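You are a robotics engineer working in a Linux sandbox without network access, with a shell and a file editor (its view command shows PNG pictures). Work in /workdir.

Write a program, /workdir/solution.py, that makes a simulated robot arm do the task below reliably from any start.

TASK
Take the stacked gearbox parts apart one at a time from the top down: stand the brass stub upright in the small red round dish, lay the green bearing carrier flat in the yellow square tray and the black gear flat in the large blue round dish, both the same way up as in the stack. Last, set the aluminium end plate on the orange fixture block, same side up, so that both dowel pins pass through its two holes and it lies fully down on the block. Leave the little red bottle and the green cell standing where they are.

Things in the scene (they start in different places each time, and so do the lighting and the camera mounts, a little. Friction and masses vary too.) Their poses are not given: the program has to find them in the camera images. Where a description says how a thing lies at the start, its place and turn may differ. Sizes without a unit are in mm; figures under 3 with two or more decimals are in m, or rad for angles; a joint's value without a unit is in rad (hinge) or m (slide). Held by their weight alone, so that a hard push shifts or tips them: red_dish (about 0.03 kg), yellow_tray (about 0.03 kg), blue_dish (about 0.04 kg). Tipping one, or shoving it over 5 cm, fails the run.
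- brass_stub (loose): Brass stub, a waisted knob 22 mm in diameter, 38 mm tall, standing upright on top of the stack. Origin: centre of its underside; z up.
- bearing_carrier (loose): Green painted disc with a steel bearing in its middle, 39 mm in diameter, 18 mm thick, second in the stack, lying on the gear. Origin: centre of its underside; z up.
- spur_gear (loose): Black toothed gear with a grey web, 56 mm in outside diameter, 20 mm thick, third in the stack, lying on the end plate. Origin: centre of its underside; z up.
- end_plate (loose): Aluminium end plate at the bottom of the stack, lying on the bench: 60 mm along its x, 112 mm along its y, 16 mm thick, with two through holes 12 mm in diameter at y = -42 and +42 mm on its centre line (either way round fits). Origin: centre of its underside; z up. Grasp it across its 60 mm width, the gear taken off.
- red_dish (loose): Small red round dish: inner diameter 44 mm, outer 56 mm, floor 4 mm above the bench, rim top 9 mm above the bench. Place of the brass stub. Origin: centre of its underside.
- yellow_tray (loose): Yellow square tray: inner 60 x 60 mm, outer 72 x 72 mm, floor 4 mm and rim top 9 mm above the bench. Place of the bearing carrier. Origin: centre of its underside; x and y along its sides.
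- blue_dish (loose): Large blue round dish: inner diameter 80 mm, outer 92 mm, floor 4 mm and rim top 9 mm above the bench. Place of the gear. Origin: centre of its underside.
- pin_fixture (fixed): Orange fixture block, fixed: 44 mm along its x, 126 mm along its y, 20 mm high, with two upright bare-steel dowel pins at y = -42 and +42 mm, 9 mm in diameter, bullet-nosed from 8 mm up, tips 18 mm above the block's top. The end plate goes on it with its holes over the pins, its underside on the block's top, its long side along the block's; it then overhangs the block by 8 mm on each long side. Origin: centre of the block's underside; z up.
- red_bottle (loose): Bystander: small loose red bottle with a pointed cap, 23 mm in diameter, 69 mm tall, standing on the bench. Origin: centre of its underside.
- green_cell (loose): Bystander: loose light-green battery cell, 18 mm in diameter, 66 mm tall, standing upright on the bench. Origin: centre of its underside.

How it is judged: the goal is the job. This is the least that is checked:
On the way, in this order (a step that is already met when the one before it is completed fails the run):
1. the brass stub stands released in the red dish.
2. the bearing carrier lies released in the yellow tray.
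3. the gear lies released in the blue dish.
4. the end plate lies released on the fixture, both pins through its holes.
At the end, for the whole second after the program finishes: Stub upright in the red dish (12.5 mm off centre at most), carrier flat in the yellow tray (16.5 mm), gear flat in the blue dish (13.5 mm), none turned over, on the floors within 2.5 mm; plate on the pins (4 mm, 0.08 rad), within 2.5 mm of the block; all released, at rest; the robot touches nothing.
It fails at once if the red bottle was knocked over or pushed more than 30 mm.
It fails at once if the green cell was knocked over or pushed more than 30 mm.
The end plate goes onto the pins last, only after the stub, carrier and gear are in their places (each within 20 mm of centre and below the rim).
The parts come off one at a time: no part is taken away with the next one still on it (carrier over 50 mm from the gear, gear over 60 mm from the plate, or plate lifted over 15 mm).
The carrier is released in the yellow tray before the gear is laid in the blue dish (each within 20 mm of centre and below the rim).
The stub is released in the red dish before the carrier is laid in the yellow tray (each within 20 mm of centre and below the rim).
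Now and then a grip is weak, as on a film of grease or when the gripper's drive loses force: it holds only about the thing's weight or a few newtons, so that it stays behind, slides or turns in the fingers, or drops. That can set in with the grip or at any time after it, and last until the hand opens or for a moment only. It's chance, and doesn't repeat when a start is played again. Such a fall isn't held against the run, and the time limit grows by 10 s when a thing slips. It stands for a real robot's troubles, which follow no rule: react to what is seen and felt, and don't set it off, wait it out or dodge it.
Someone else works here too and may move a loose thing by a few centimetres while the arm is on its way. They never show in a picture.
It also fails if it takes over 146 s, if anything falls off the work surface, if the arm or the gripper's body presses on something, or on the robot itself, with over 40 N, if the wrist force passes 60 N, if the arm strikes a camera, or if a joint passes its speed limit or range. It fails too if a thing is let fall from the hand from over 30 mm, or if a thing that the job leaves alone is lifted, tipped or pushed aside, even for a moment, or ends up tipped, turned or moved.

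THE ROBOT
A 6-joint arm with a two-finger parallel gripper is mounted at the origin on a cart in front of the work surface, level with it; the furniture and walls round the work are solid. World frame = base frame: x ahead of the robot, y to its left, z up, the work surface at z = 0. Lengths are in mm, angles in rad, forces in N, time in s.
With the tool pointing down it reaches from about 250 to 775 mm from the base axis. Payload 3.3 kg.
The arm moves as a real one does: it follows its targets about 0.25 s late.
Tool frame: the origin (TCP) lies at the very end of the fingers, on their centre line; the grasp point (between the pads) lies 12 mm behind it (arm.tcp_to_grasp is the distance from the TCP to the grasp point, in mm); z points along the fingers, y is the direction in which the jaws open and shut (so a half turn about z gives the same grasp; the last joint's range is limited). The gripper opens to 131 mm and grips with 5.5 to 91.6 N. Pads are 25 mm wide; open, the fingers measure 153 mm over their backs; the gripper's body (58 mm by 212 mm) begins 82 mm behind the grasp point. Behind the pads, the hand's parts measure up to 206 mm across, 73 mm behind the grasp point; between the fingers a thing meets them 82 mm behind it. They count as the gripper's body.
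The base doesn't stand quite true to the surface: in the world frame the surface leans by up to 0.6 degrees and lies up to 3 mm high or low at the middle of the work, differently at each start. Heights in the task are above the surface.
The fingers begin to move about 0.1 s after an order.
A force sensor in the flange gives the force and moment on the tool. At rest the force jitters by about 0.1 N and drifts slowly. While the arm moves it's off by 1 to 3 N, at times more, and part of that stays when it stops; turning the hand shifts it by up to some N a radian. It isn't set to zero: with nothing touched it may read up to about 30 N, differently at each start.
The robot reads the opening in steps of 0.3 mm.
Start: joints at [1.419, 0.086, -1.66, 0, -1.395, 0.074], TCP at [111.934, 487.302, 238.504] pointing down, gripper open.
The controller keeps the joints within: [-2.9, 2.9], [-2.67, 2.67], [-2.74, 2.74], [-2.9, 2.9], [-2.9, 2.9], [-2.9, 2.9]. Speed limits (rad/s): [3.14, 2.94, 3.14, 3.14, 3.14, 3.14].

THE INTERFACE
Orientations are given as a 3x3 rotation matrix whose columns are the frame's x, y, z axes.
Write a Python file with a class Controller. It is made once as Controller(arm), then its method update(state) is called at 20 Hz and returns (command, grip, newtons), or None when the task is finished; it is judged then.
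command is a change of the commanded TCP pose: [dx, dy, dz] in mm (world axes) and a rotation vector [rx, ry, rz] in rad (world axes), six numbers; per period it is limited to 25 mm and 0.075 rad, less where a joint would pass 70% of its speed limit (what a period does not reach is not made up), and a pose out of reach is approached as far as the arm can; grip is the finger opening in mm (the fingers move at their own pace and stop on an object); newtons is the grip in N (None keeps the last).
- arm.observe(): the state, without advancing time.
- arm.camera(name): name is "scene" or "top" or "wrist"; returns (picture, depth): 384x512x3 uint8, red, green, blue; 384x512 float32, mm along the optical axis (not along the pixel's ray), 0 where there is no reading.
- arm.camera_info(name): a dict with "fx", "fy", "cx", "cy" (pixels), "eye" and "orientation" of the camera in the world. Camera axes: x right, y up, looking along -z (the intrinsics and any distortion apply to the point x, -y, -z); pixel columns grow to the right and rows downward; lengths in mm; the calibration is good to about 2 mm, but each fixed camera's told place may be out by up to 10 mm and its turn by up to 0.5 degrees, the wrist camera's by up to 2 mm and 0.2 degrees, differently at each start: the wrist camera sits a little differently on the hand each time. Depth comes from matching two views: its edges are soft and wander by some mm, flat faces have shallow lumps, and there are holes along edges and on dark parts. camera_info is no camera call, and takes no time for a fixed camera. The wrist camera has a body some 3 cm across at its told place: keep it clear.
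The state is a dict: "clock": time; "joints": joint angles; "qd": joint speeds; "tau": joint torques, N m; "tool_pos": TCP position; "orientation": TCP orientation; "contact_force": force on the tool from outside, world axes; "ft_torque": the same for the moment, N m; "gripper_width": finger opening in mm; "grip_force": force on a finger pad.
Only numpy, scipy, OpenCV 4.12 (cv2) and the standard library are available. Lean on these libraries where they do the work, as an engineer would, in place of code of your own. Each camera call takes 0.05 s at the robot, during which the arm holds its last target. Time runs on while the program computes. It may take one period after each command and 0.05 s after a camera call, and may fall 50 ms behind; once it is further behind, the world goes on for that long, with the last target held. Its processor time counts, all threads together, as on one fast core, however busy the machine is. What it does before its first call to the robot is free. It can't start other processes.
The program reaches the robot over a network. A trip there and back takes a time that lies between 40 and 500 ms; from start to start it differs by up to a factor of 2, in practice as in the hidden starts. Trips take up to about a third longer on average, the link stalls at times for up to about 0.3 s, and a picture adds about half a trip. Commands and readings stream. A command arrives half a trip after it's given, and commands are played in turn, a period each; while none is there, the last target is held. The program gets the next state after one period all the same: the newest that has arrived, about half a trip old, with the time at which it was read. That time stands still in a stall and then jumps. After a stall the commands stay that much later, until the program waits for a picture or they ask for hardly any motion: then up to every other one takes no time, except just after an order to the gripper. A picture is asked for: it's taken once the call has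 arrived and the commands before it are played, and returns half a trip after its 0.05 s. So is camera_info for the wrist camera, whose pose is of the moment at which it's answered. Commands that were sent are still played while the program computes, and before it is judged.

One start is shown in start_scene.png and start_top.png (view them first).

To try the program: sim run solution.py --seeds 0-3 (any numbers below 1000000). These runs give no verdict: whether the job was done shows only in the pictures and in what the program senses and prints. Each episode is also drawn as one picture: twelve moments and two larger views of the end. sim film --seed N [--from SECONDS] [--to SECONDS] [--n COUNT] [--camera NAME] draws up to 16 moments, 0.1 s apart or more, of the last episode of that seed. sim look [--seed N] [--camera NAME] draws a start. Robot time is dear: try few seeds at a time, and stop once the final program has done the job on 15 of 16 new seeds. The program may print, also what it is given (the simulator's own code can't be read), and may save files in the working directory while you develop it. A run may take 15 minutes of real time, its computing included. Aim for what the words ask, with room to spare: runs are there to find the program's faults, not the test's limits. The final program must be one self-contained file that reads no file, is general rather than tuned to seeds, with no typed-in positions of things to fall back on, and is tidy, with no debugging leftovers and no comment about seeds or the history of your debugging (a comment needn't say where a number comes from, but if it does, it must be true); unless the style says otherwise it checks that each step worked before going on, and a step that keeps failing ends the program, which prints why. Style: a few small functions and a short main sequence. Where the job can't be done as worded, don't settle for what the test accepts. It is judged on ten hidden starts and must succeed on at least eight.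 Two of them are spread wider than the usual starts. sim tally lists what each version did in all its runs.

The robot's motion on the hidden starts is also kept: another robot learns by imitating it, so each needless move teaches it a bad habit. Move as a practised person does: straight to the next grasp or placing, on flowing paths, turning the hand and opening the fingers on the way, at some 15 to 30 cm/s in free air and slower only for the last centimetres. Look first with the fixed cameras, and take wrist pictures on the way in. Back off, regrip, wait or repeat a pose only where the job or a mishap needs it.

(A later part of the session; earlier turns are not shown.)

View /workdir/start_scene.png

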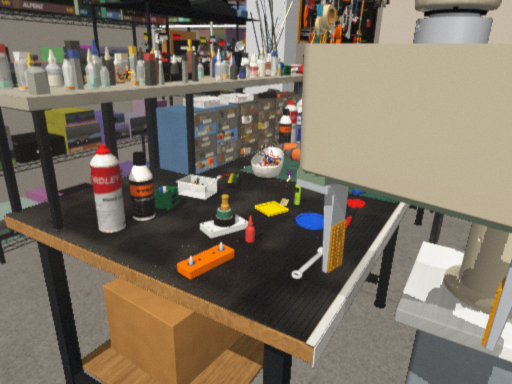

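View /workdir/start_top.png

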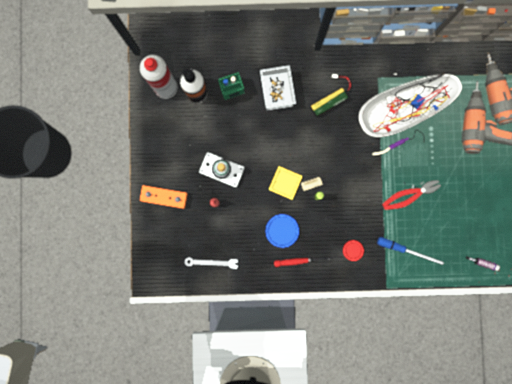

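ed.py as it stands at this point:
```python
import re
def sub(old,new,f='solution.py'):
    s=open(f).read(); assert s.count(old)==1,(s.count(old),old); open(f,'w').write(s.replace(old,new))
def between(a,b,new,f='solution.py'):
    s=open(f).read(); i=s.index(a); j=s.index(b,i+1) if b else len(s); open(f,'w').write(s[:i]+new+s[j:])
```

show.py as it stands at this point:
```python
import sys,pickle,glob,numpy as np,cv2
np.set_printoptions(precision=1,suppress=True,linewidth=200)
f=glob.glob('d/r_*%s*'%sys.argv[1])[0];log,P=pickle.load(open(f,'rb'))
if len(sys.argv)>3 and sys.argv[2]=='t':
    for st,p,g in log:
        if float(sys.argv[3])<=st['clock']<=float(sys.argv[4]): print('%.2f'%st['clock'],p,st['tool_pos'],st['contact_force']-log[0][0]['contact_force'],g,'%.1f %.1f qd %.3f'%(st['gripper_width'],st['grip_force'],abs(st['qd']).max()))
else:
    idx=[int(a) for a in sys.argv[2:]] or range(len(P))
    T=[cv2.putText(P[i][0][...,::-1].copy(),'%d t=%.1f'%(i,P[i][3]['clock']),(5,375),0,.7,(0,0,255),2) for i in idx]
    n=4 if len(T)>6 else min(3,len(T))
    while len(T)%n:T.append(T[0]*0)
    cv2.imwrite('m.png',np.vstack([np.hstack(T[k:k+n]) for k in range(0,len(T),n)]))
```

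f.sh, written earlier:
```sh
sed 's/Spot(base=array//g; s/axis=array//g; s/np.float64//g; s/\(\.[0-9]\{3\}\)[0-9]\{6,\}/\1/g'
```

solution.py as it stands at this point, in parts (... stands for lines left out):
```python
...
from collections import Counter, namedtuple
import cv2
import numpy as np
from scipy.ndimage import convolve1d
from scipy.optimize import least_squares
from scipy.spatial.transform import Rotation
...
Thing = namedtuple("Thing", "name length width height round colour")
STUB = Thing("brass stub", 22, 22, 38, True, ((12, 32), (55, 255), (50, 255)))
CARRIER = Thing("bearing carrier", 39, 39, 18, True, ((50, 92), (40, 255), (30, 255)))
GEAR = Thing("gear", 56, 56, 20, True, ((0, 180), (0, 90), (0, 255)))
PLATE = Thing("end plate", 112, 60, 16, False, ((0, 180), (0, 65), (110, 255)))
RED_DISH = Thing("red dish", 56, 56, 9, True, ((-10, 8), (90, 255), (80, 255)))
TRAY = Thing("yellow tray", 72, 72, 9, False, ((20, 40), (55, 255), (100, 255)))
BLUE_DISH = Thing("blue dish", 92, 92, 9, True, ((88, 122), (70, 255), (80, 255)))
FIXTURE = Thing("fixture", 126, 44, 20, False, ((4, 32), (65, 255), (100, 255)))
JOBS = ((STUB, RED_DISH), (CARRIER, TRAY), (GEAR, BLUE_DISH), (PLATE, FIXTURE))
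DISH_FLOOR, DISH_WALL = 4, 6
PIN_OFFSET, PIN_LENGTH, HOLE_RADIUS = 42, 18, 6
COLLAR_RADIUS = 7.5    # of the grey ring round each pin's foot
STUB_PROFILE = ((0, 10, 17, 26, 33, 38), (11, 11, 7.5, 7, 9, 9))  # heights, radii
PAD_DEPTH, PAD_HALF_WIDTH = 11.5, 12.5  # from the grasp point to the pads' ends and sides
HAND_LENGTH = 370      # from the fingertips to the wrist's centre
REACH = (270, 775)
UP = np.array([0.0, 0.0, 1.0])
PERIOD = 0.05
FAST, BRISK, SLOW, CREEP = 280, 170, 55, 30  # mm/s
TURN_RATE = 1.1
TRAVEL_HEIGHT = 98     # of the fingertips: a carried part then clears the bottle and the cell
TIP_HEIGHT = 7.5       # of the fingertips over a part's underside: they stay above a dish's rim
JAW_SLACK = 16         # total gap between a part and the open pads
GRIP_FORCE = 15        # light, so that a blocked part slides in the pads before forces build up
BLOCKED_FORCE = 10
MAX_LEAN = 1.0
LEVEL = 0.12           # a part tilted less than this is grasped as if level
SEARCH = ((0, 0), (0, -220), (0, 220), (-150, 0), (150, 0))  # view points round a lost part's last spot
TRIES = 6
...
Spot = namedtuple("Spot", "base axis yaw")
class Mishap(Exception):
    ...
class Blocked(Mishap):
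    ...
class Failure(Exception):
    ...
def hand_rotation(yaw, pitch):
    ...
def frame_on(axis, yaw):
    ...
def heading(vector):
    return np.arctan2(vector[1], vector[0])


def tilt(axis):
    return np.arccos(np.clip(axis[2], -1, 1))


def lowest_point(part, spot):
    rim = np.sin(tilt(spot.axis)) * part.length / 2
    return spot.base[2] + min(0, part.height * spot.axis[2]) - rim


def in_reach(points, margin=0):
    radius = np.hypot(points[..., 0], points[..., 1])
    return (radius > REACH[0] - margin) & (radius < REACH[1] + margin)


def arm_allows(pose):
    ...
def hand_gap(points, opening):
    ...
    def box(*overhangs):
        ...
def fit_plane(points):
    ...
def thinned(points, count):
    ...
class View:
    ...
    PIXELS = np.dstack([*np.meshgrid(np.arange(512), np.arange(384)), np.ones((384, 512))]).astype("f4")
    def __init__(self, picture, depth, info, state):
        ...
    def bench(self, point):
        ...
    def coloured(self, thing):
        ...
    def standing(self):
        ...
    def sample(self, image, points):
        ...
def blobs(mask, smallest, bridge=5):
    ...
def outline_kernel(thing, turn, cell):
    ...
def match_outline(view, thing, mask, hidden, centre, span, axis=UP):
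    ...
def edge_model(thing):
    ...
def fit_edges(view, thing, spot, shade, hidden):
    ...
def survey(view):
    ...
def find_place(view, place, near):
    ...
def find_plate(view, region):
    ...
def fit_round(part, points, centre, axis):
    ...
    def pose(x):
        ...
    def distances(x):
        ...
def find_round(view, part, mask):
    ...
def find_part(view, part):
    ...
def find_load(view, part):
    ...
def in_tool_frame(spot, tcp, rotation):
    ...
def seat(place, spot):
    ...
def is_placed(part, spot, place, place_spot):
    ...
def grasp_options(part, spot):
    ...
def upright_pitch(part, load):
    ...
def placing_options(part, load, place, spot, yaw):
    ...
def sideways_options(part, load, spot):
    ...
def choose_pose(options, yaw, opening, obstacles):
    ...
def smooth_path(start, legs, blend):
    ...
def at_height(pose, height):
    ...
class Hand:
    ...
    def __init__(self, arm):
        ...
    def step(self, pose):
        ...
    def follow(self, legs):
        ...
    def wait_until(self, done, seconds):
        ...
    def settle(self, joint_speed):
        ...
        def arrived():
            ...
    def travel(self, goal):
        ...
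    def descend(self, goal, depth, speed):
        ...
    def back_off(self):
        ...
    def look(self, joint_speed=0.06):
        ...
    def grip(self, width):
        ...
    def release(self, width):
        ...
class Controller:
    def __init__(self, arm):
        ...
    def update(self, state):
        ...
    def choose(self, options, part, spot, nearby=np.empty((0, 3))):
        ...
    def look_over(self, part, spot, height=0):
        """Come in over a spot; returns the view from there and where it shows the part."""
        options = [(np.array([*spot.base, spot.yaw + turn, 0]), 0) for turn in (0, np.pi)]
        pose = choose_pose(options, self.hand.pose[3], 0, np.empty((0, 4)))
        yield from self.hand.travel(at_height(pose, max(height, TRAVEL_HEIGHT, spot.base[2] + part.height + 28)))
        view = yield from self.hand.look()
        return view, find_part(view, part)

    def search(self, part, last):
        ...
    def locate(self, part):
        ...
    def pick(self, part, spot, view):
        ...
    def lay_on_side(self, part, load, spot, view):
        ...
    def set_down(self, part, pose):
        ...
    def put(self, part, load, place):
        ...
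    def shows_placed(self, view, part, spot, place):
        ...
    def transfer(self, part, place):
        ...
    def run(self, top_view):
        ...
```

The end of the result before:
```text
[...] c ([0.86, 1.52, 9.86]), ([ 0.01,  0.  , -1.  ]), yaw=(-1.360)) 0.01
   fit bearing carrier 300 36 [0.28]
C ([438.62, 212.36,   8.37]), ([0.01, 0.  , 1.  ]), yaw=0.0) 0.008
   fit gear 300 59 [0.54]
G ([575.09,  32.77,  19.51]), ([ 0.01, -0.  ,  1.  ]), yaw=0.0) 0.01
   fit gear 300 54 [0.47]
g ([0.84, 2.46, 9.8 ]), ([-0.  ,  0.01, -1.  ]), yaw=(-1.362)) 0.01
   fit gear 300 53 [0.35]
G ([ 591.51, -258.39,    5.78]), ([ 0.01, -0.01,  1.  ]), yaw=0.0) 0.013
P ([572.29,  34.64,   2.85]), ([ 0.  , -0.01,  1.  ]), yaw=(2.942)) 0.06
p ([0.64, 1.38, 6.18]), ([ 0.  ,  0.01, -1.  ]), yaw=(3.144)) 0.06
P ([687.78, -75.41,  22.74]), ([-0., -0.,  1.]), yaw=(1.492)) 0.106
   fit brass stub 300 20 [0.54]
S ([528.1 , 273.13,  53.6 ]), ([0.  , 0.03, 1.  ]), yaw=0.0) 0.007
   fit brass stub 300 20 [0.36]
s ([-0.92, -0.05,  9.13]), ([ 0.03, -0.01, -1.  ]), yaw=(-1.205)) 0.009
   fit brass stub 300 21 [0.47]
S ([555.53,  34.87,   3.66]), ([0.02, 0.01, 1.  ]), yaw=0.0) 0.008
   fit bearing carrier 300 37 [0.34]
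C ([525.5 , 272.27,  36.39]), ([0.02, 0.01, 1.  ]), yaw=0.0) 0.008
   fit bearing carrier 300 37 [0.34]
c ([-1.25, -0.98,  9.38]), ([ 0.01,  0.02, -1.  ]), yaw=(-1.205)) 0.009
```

```bash
cd /workdir; cat > flip.py <<'E'
exec(open('/workdir/dbg.py').read())
_fp,_fl=G['find_part'],G['find_load'];CNT={};C=[None];Spot=G['Spot']
def inv(part,s): return Spot(s.base+part.height*s.axis,-s.axis,s.yaw)
EXP={}
def fp(view,part):
    s=_fp(view,part);CNT[part]=CNT.get(part,0)+1
    if s is None or not part.round: return s
    if CNT[part]==1: return inv(part,s._replace(axis=G['UP']))
    if part is not G['STUB'] and abs(s.axis[2])<.5 and part in EXP and s.axis@EXP[part]<0: return inv(part,s)
    return s
G['find_part']=fp
G['find_load']=lambda v,p:(print('  real load',_fl(v,p)),_fl(v,p) if p is G['STUB'] or not p.round else None)[1]
_C=Controller
class Controller(_C):
    def lay_on_side(s,part,*a):
        yield from super().lay_on_side(part,*a); EXP[part]=s.spots[part].axis
E
sim run flip.py --seeds 3 | sh f.sh
```

```text
seed 3: ran (44.0 s, 1.05 s of it while the program computed)
  peaks (forces smoothed over 0.04 s; joint_speed as a share of its limit): {'wrist_N': 22.85, 'joint_speed': 0.3}; upsets: ['red_dish was moved 25 mm at 9.0 s']
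  printed:
    /workdir/d/r_1799217818070582151.pkl
       fit brass stub 300 21 [0.5]
       fit brass stub 300 19 [0.54]
       fit brass stub 300 39 [2.27 1.44 1.25 1.22 1.21 1.33 1.33]
       fit brass stub 300 19 [0.51]
    5.7 brass stub ([ 406.08, -251.8 ,   49.97]), ([0.03, 0.  , 1.  ]), yaw=0.0)
      grasp [ 406.08 -251.8    57.47    0.31    0.  ] [ 407.67 -253.26  153.19    0.31    0.  ]
       fit brass stub 300 22 [0.38]
      real load ([0.55, 0.87, 9.1 ]), ([ 0.  , -0.01, -1.  ]), yaw=(-0.313))
       fit brass stub 300 22 [0.38]
      place ([641.  , 198.  ,  -1.95]), ([0., 0., 1.]), yaw=(0.0)) 
      held ([0.55, 0.87, 9.1 ]), ([ 0.  , -0.01, -1.  ]), yaw=(-0.313)) 
      exp ([0. , 0. , 7.5]), ([ 0.03,  0.01, -1.  ]), yaw=(0.0))
       fit brass stub 300 20 [0.4]
      left ([641.4 , 198.65,   3.21]), ([ 0.  , -0.01,  1.  ]), yaw=0.0) [0.4  0.65 1.15]
       fit bearing carrier 300 36 [0.31]
       fit bearing carrier 300 37 [0.35]
    16.7 bearing carrier ([ 406.58, -248.62,   33.29]), ([ 0.01, -0.  ,  1.  ]), yaw=0.0)
      grasp [ 406.58 -248.62   40.79    0.31    0.  ] [ 404.07 -251.68   98.      0.31    0.  ]
       fit bearing carrier 300 37 [0.28]
      real load ([-1.27,  1.38,  9.91]), ([-0., -0., -1.]), yaw=(-0.313))
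      place ([ 662.  , -145.5 ,   -3.11]), ([0., 0., 1.]), yaw=(0.0)) 
      held None 
      exp ([0. , 0. , 7.5]), ([ 0.01,  0.  , -1.  ]), yaw=(0.0))
       fit bearing carrier 300 36 [0.28]
      left ([ 661.38, -146.38,    3.17]), ([ 0.01, -0.  ,  1.  ]), yaw=0.0) [-0.62 -0.88  2.28]
       fit gear 300 60 [0.53]
       fit gear 300 56 [0.52]
    25.6 gear ([ 404.06, -250.14,   11.76]), ([-0.01, -0.01,  1.  ]), yaw=0.0)
      grasp [ 404.06 -250.14   19.26    0.31    0.  ] [ 402.62 -253.24   98.      0.31    0.  ]
       fit gear 300 53 [0.36]
      real load ([0.28, 1.42, 8.54]), ([-0.,  0., -1.]), yaw=(-0.312))
      place ([551.  , 114.  ,  -2.72]), ([0., 0., 1.]), yaw=(0.0)) 
      held None 
      exp ([0. , 0. , 7.5]), ([-0.01,  0.  , -1.  ]), yaw=(0.0))
       fit gear 300 52 [0.38]
      left ([550.57, 112.99,   1.99]), ([-0.01, -0.01,  1.  ]), yaw=0.0) [-0.43 -1.01  0.71]
    34.8 end plate ([ 405.44, -253.79,   -5.07]), ([-0.  , -0.01,  1.  ]), yaw=(0.341))
      grasp [ 405.44 -253.79   -0.57    0.34    0.  ] [ 405.5  -261.     98.      0.31    0.  ]
      real load ([1.75, 0.85, 4.94]), ([-0.,  0., -1.]), yaw=(0.002))
      place ([ 544.03, -131.35,   -3.72]), ([0., 0., 1.]), yaw=(1.370)) 
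      held ([1.75, 0.85, 4.94]), ([-0.,  0., -1.]), yaw=(0.002)) 
      exp ([0. , 0. , 4.5]), ([-0.01,  0.01, -1.  ]), yaw=(0.0))
      left ([ 543.94, -131.01,   17.23]), ([-0., -0.,  1.]), yaw=(1.369)) [-0.09  0.34  0.95]
    All four parts are in place.
seed 3 drawn, picture: /workdir/pics/film_11_3.png
1 run
```

```bash
cd /workdir; python3 - <<'E'
from ed import *
between('def lowest_point','def in_reach','''def centre_of(part, spot):
    return spot.base + spot.axis * part.height / 2


def half_height(part, spot):
    """How far a part reaches above and below its centre, as it is tilted."""
    return (part.height * abs(spot.axis[2]) + part.length * np.sin(tilt(spot.axis))) / 2


def lowest_point(part, spot):
    return centre_of(part, spot)[2] - half_height(part, spot)


''')
sub('''        yield from self.hand.travel(at_height(pose, max(height, TRAVEL_HEIGHT, spot.base[2] + part.height + 28)))''','''        top = centre_of(part, spot)[2] + half_height(part, spot)
        yield from self.hand.travel(at_height(pose, max(height, TRAVEL_HEIGHT, top + 28)))''')
sub("if CNT[part]==1:","if part not in EXP:",'flip.py')
E
sim run flip.py --seeds 3 | sh f.sh
```

```text
seed 3: ran (101.81 s, 1.13 s of it while the program computed)
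  peaks (forces smoothed over 0.04 s; joint_speed as a share of its limit): {'wrist_N': 30.8, 'joint_speed': 0.3}; upsets: ['red_dish was moved 25 mm at 25.9 s']
  printed:
    /workdir/d/r_1799217922250926300.pkl
       fit brass stub 300 20 [0.46]
       fit brass stub 300 20 [0.49]
       fit brass stub 300 26 [0.93 0.89 0.88 0.51 0.51 0.85 0.85]
       fit brass stub 300 19 [0.45]
       fit brass stub 300 26 [0.93 0.77 0.86 0.59 0.59 0.77 0.77]
       fit brass stub 300 20 [0.43]
    6.3 brass stub ([ 406.68, -251.17,   86.87]), ([-0., -0., -1.]), yaw=0.0)
      grasp [ 397.64 -253.59   68.18    0.26    0.95] [ 407.22 -250.46  114.28    0.31    0.  ]
      side [ 406.38 -251.28   51.51    0.35   -0.62]
    The brass stub: it had to be laid on its side first.
       fit brass stub 300 20 [0.47]
       fit brass stub 300 37 [0.92 0.92 0.92 0.65 0.65 0.65 0.92]
       fit brass stub 300 41 [2.49 1.55 1.43 1.4  1.39 1.5  1.5 ]
       fit brass stub 300 36 [3.29 0.89 0.89 0.64 0.64 0.64 0.89]
    19.6 brass stub ([ 418.52, -239.57,   61.1 ]), ([-0.95, -0.3 , -0.02]), yaw=0.0)
      grasp [ 404.37 -243.98   63.07    0.3    -0.95] [ 417.82 -240.75  100.47    0.35    0.  ]
       fit brass stub 300 33 [0.42 1.72 0.66 1.87 0.66 1.73 1.73]
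      real load ([ 6.84,  1.15, 13.24]), ([-0.6 , -0.01, -0.8 ]), yaw=(-1.870))
       fit brass stub 300 33 [0.42 1.72 0.66 1.87 0.66 1.73 1.73]
      place ([639.5 , 199.5 ,  -1.86]), ([0., 0., 1.]), yaw=(0.0)) 
      held ([ 6.84,  1.15, 13.24]), ([-0.6 , -0.01, -0.8 ]), yaw=(-1.870)) 
      exp ([ 7.02, -0.  , 13.21]), ([-0.6,  0. , -0.8]), yaw=(0.046))
       fit brass stub 300 26 [0.62]
      left ([639.78, 200.27,   3.34]), ([-0.02,  0.01,  1.  ]), yaw=0.0) [0.28 0.77 1.2 ]
       fit bearing carrier 300 36 [0.31]
       fit bearing carrier 300 36 [0.32]
    35.9 bearing carrier ([ 404.45, -247.18,   49.87]), ([-0., -0., -1.]), yaw=0.0)
      grasp [ 396.34 -251.85   45.54    0.52    0.95] [ 403.71 -249.32   98.      0.31    0.  ]
      side [ 400.87 -250.18   43.02    0.7    -0.62]
    The bearing carrier: it had to be laid on its side first.
       fit bearing carrier 300 35 [1.62 0.31 0.31 0.31 0.31 0.31 0.31]
       fit bearing carrier 300 35 [1.63 0.3  0.3  0.3  0.3  0.3  0.3 ]
    49.1 bearing carrier ([ 397.07, -254.87,   51.58]), ([0.79, 0.62, 0.01]), yaw=0.0)
      grasp [ 408.65 -245.76   45.75    0.67    0.95] [ 398.66 -253.37   99.      0.7     0.  ]
       fit bearing carrier 300 32 [0.24 2.06 2.22 2.06 2.06 2.22 2.06]
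      real load ([-11.36,   0.6 ,   7.48]), ([ 0.57, -0.03, -0.82]), yaw=(-0.667))
      place ([ 660.5, -145.5,   -3.6]), ([0., 0., 1.]), yaw=(0.0)) 
      held None 
      exp ([-13.31,   0.  ,   8.59]), ([ 0.57, -0.  , -0.82]), yaw=(0.031))
       fit bearing carrier 300 35 [0.22]
      left ([ 662.08, -145.12,    2.27]), ([-0.01, -0.  ,  1.  ]), yaw=0.0) [1.58 0.38 1.88]
       fit gear 300 59 [0.64]
       fit gear 300 57 [0.54]
       fit gear 300 57 [0.52]
    64.7 gear ([ 404.64, -251.51,   31.64]), ([-0., -0., -1.]), yaw=0.0)
      grasp [ 396.54 -256.18   25.31    0.52    0.95] [ 403.24 -249.14   98.      0.31    0.  ]
      side [ 401.83 -253.86   31.29    0.7    -0.62]
    The gear: it had to be laid on its side first.
       fit gear 300 53 [2.28 0.72 0.72 0.72 0.72 0.72 0.72]
       fit gear 300 57 [2.88 0.72 0.72 0.72 0.72 0.72 0.72]
    78.3 gear ([ 396.09, -260.73,   39.42]), ([0.78, 0.62, 0.  ]), yaw=0.0)
      grasp [ 407.65 -251.54   32.78    0.67    0.95] [ 397.69 -258.63   98.      0.7     0.  ]
       fit gear 300 47 [0.32 0.33 0.32 0.33 0.33 0.32 0.33]
      real load ([-11.02,   1.69,   5.99]), ([ 0.58, -0.02, -0.82]), yaw=(-1.194))
      place ([549.5 , 117.  ,  -2.47]), ([0., 0., 1.]), yaw=(0.0)) 
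      held None 
      exp ([-13.99,  -0.  ,   8.15]), ([ 0.58,  0.  , -0.81]), yaw=(0.026))
       fit gear 300 51 [0.29]
      left ([550.43, 117.21,   2.03]), ([-0.01, -0.  ,  1.  ]), yaw=0.0) [0.93 0.21 0.5 ]
    92.6 end plate ([ 404.83, -254.48,   -4.7 ]), ([-0.  , -0.01,  1.  ]), yaw=(0.338))
      grasp [ 404.83 -254.48   -0.2     0.34    0.  ] [ 405.5  -261.     98.      0.31    0.  ]
      real load ([2.63, 0.84, 5.05]), ([-0.01,  0.  , -1.  ]), yaw=(0.002))
      place ([ 543.98, -131.36,   -3.71]), ([0., 0., 1.]), yaw=(1.371)) 
      held ([2.63, 0.84, 5.05]), ([-0.01,  0.  , -1.  ]), yaw=(0.002)) 
      exp ([0. , 0. , 4.5]), ([-0.,  0., -1.]), yaw=(-5.551e-17))
      left ([ 543.93, -131.06,   17.22]), ([-0., -0.,  1.]), yaw=(1.370)) [-0.04  0.3   0.93]
    All four parts are in place.
seed 3 drawn, picture: /workdir/pics/film_12_3.png
1 run
```

```bash
cd /workdir; python3 show.py 922250926300
```

View /workdir/m.png

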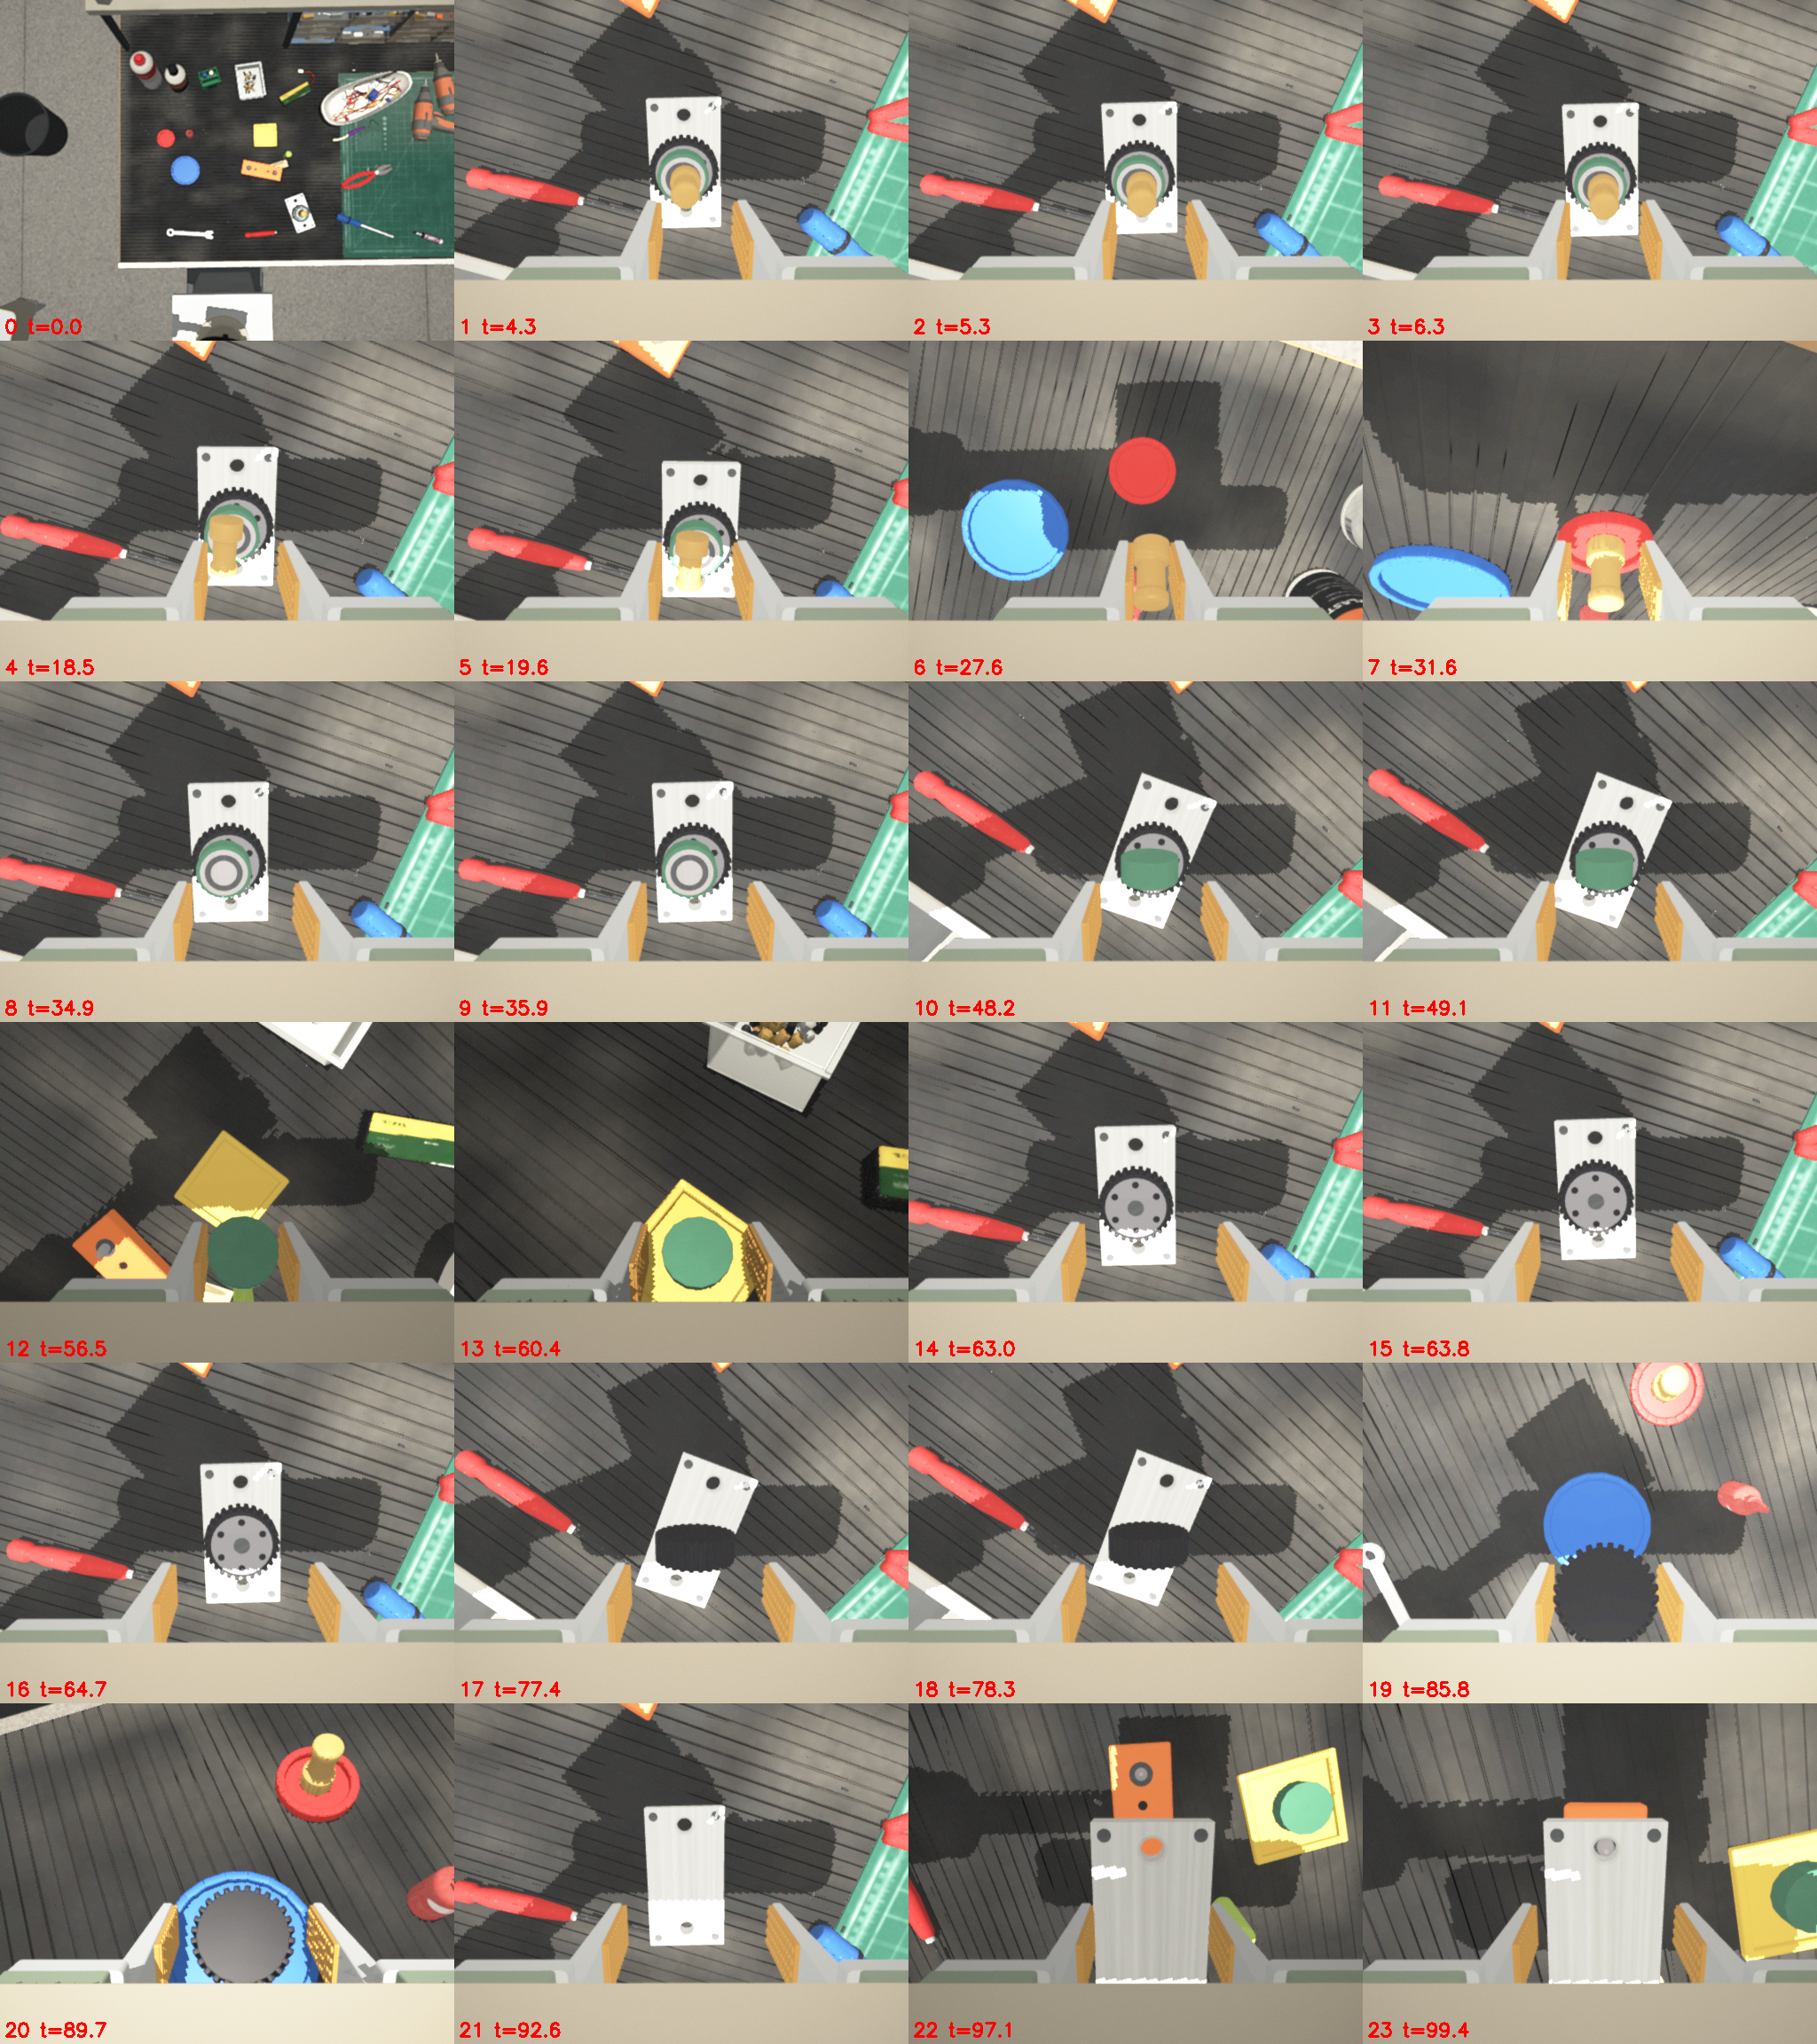

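```bash
cd /workdir; cat > t3.py <<'E'
import pickle,glob,time,numpy as np,io,contextlib
np.set_printoptions(precision=2,suppress=True,linewidth=200)
import solution as S
from solution import *
L=lambda f:pickle.load(open(glob.glob('d/r_*%s*'%f)[0],'rb'))
log,P=L('922250926300')
v=View(*P[4]);s=find_part(v,STUB);fr=frame_on(UP,heading(s.axis))
g=np.dstack(np.meshgrid(np.arange(-6,44,.1),np.arange(-15,15,.1)))
im=v.sample(v.rgb,s.base+g@fr[:,:2].T).astype('u1')[...,::-1].copy()
for k in range(10,500,50): cv2.line(im,(k,0),(k,15),(0,0,255))
v7=View(*P[7]);s=find_part(v7,STUB)
im2=v7.sample(v7.rgb,s.base+g[...,:1]*UP+g[...,1:]*v7.tool[:,1]).astype('u1')[...,::-1]
cv2.imwrite('m.png',cv2.resize(np.vstack([im,im2]),None,fx=2,fy=2))
f=np.array([s['contact_force'] for s,_,_ in log]);f-=f[0];n=np.linalg.norm(f,axis=1)
for i in range(1,len(n)-1):
    if n[i]>8 and n[i]>=n[max(0,i-10):i+10].max(): print(round(log[i][0]['clock'],2),f[i],log[i][1],log[i][0]['tool_pos'],log[i][2],log[i][0]['gripper_width'])
for i in range(1,len(log)):
    if log[i][2]!=log[i-1][2]: print(round(log[i][0]['clock'],2),log[i][2],log[i+3][0]['tool_pos']-log[i][1][:3],log[i+6][0]['tool_pos']-log[i][1][:3],log[i-1][0]['gripper_width'],log[i-1][0]['grip_force'])
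E
python3 t3.py
```

View /workdir/m.png

```text
   fit brass stub 300 20 [0.47]
   fit brass stub 300 37 [0.92 0.92 0.92 0.65 0.65 0.65 0.92]
   fit brass stub 300 26 [0.62]
15.78 [-7.86  0.62 30.16] [ 406.38 -251.28   51.51    0.35   -0.62] [ 407.84 -250.88   55.07] 38 20.128
16.32 [-7.57 -4.53 26.13] [ 406.39 -251.28   68.83    0.35   -0.62] [ 408.12 -253.13   54.59] 38 38.080000000000005
10.03 10 [0.24 0.08 2.51] [0.27 0.12 1.37] 38.080000000000005 0.0
15.62 38 [1.46 0.4  3.55] [ 1.85 -1.88  3.25] 20.128 26.619486892370787
23.61 10 [-0.01  0.73  1.66] [-0.01  0.62  0.96] 38.080000000000005 0.0
31.01 38 [0.17 0.71 1.69] [0.17 0.69 1.15] 19.311999999999998 14.935694673240505
31.31 55 [0.01 0.59 0.53] [-0.    0.58  0.5 ] 28.832 0.0
39.73 35 [-0.16  0.18  2.22] [-0.13  0.21  1.18] 54.944 0.0
45.38 55 [0.24 0.01 1.31] [0.28 0.07 0.97] 38.623999999999995 15.000099241733551
52.97 35 [-0.1   0.15  2.22] [-0.07  0.19  1.2 ] 54.944 0.0
59.87 55 [0.33 0.12 1.52] [0.23 0.16 0.69] 38.352 14.988202282911516
60.12 72 [0.2  0.16 0.61] [0.19 0.16 0.57] 39.984 0.0
68.62 52 [-1.29  0.35  2.54] [-0.22  0.22  1.4 ] 72.08 0.0
74.47 72 [0.25 0.01 1.31] [0.29 0.13 0.98] 55.488 15.00027135014534
82.23 52 [-1.06  0.24  2.31] [-1.07  0.26  1.06] 72.08 0.0
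89.22 72 [0.35 0.22 1.44] [0.25 0.24 0.69] 55.488 14.981633573770523
89.47 76 [0.22 0.23 0.6 ] [0.21 0.22 0.57] 57.391999999999996 0.0
93.87 56 [ 0.19 -0.03  2.16] [0.3  0.   1.29] 75.88799999999999 0.0
98.88 76 [0.03 0.19 1.33] [0.25 0.16 0.62] 59.839999999999996 15.000015646219254
```

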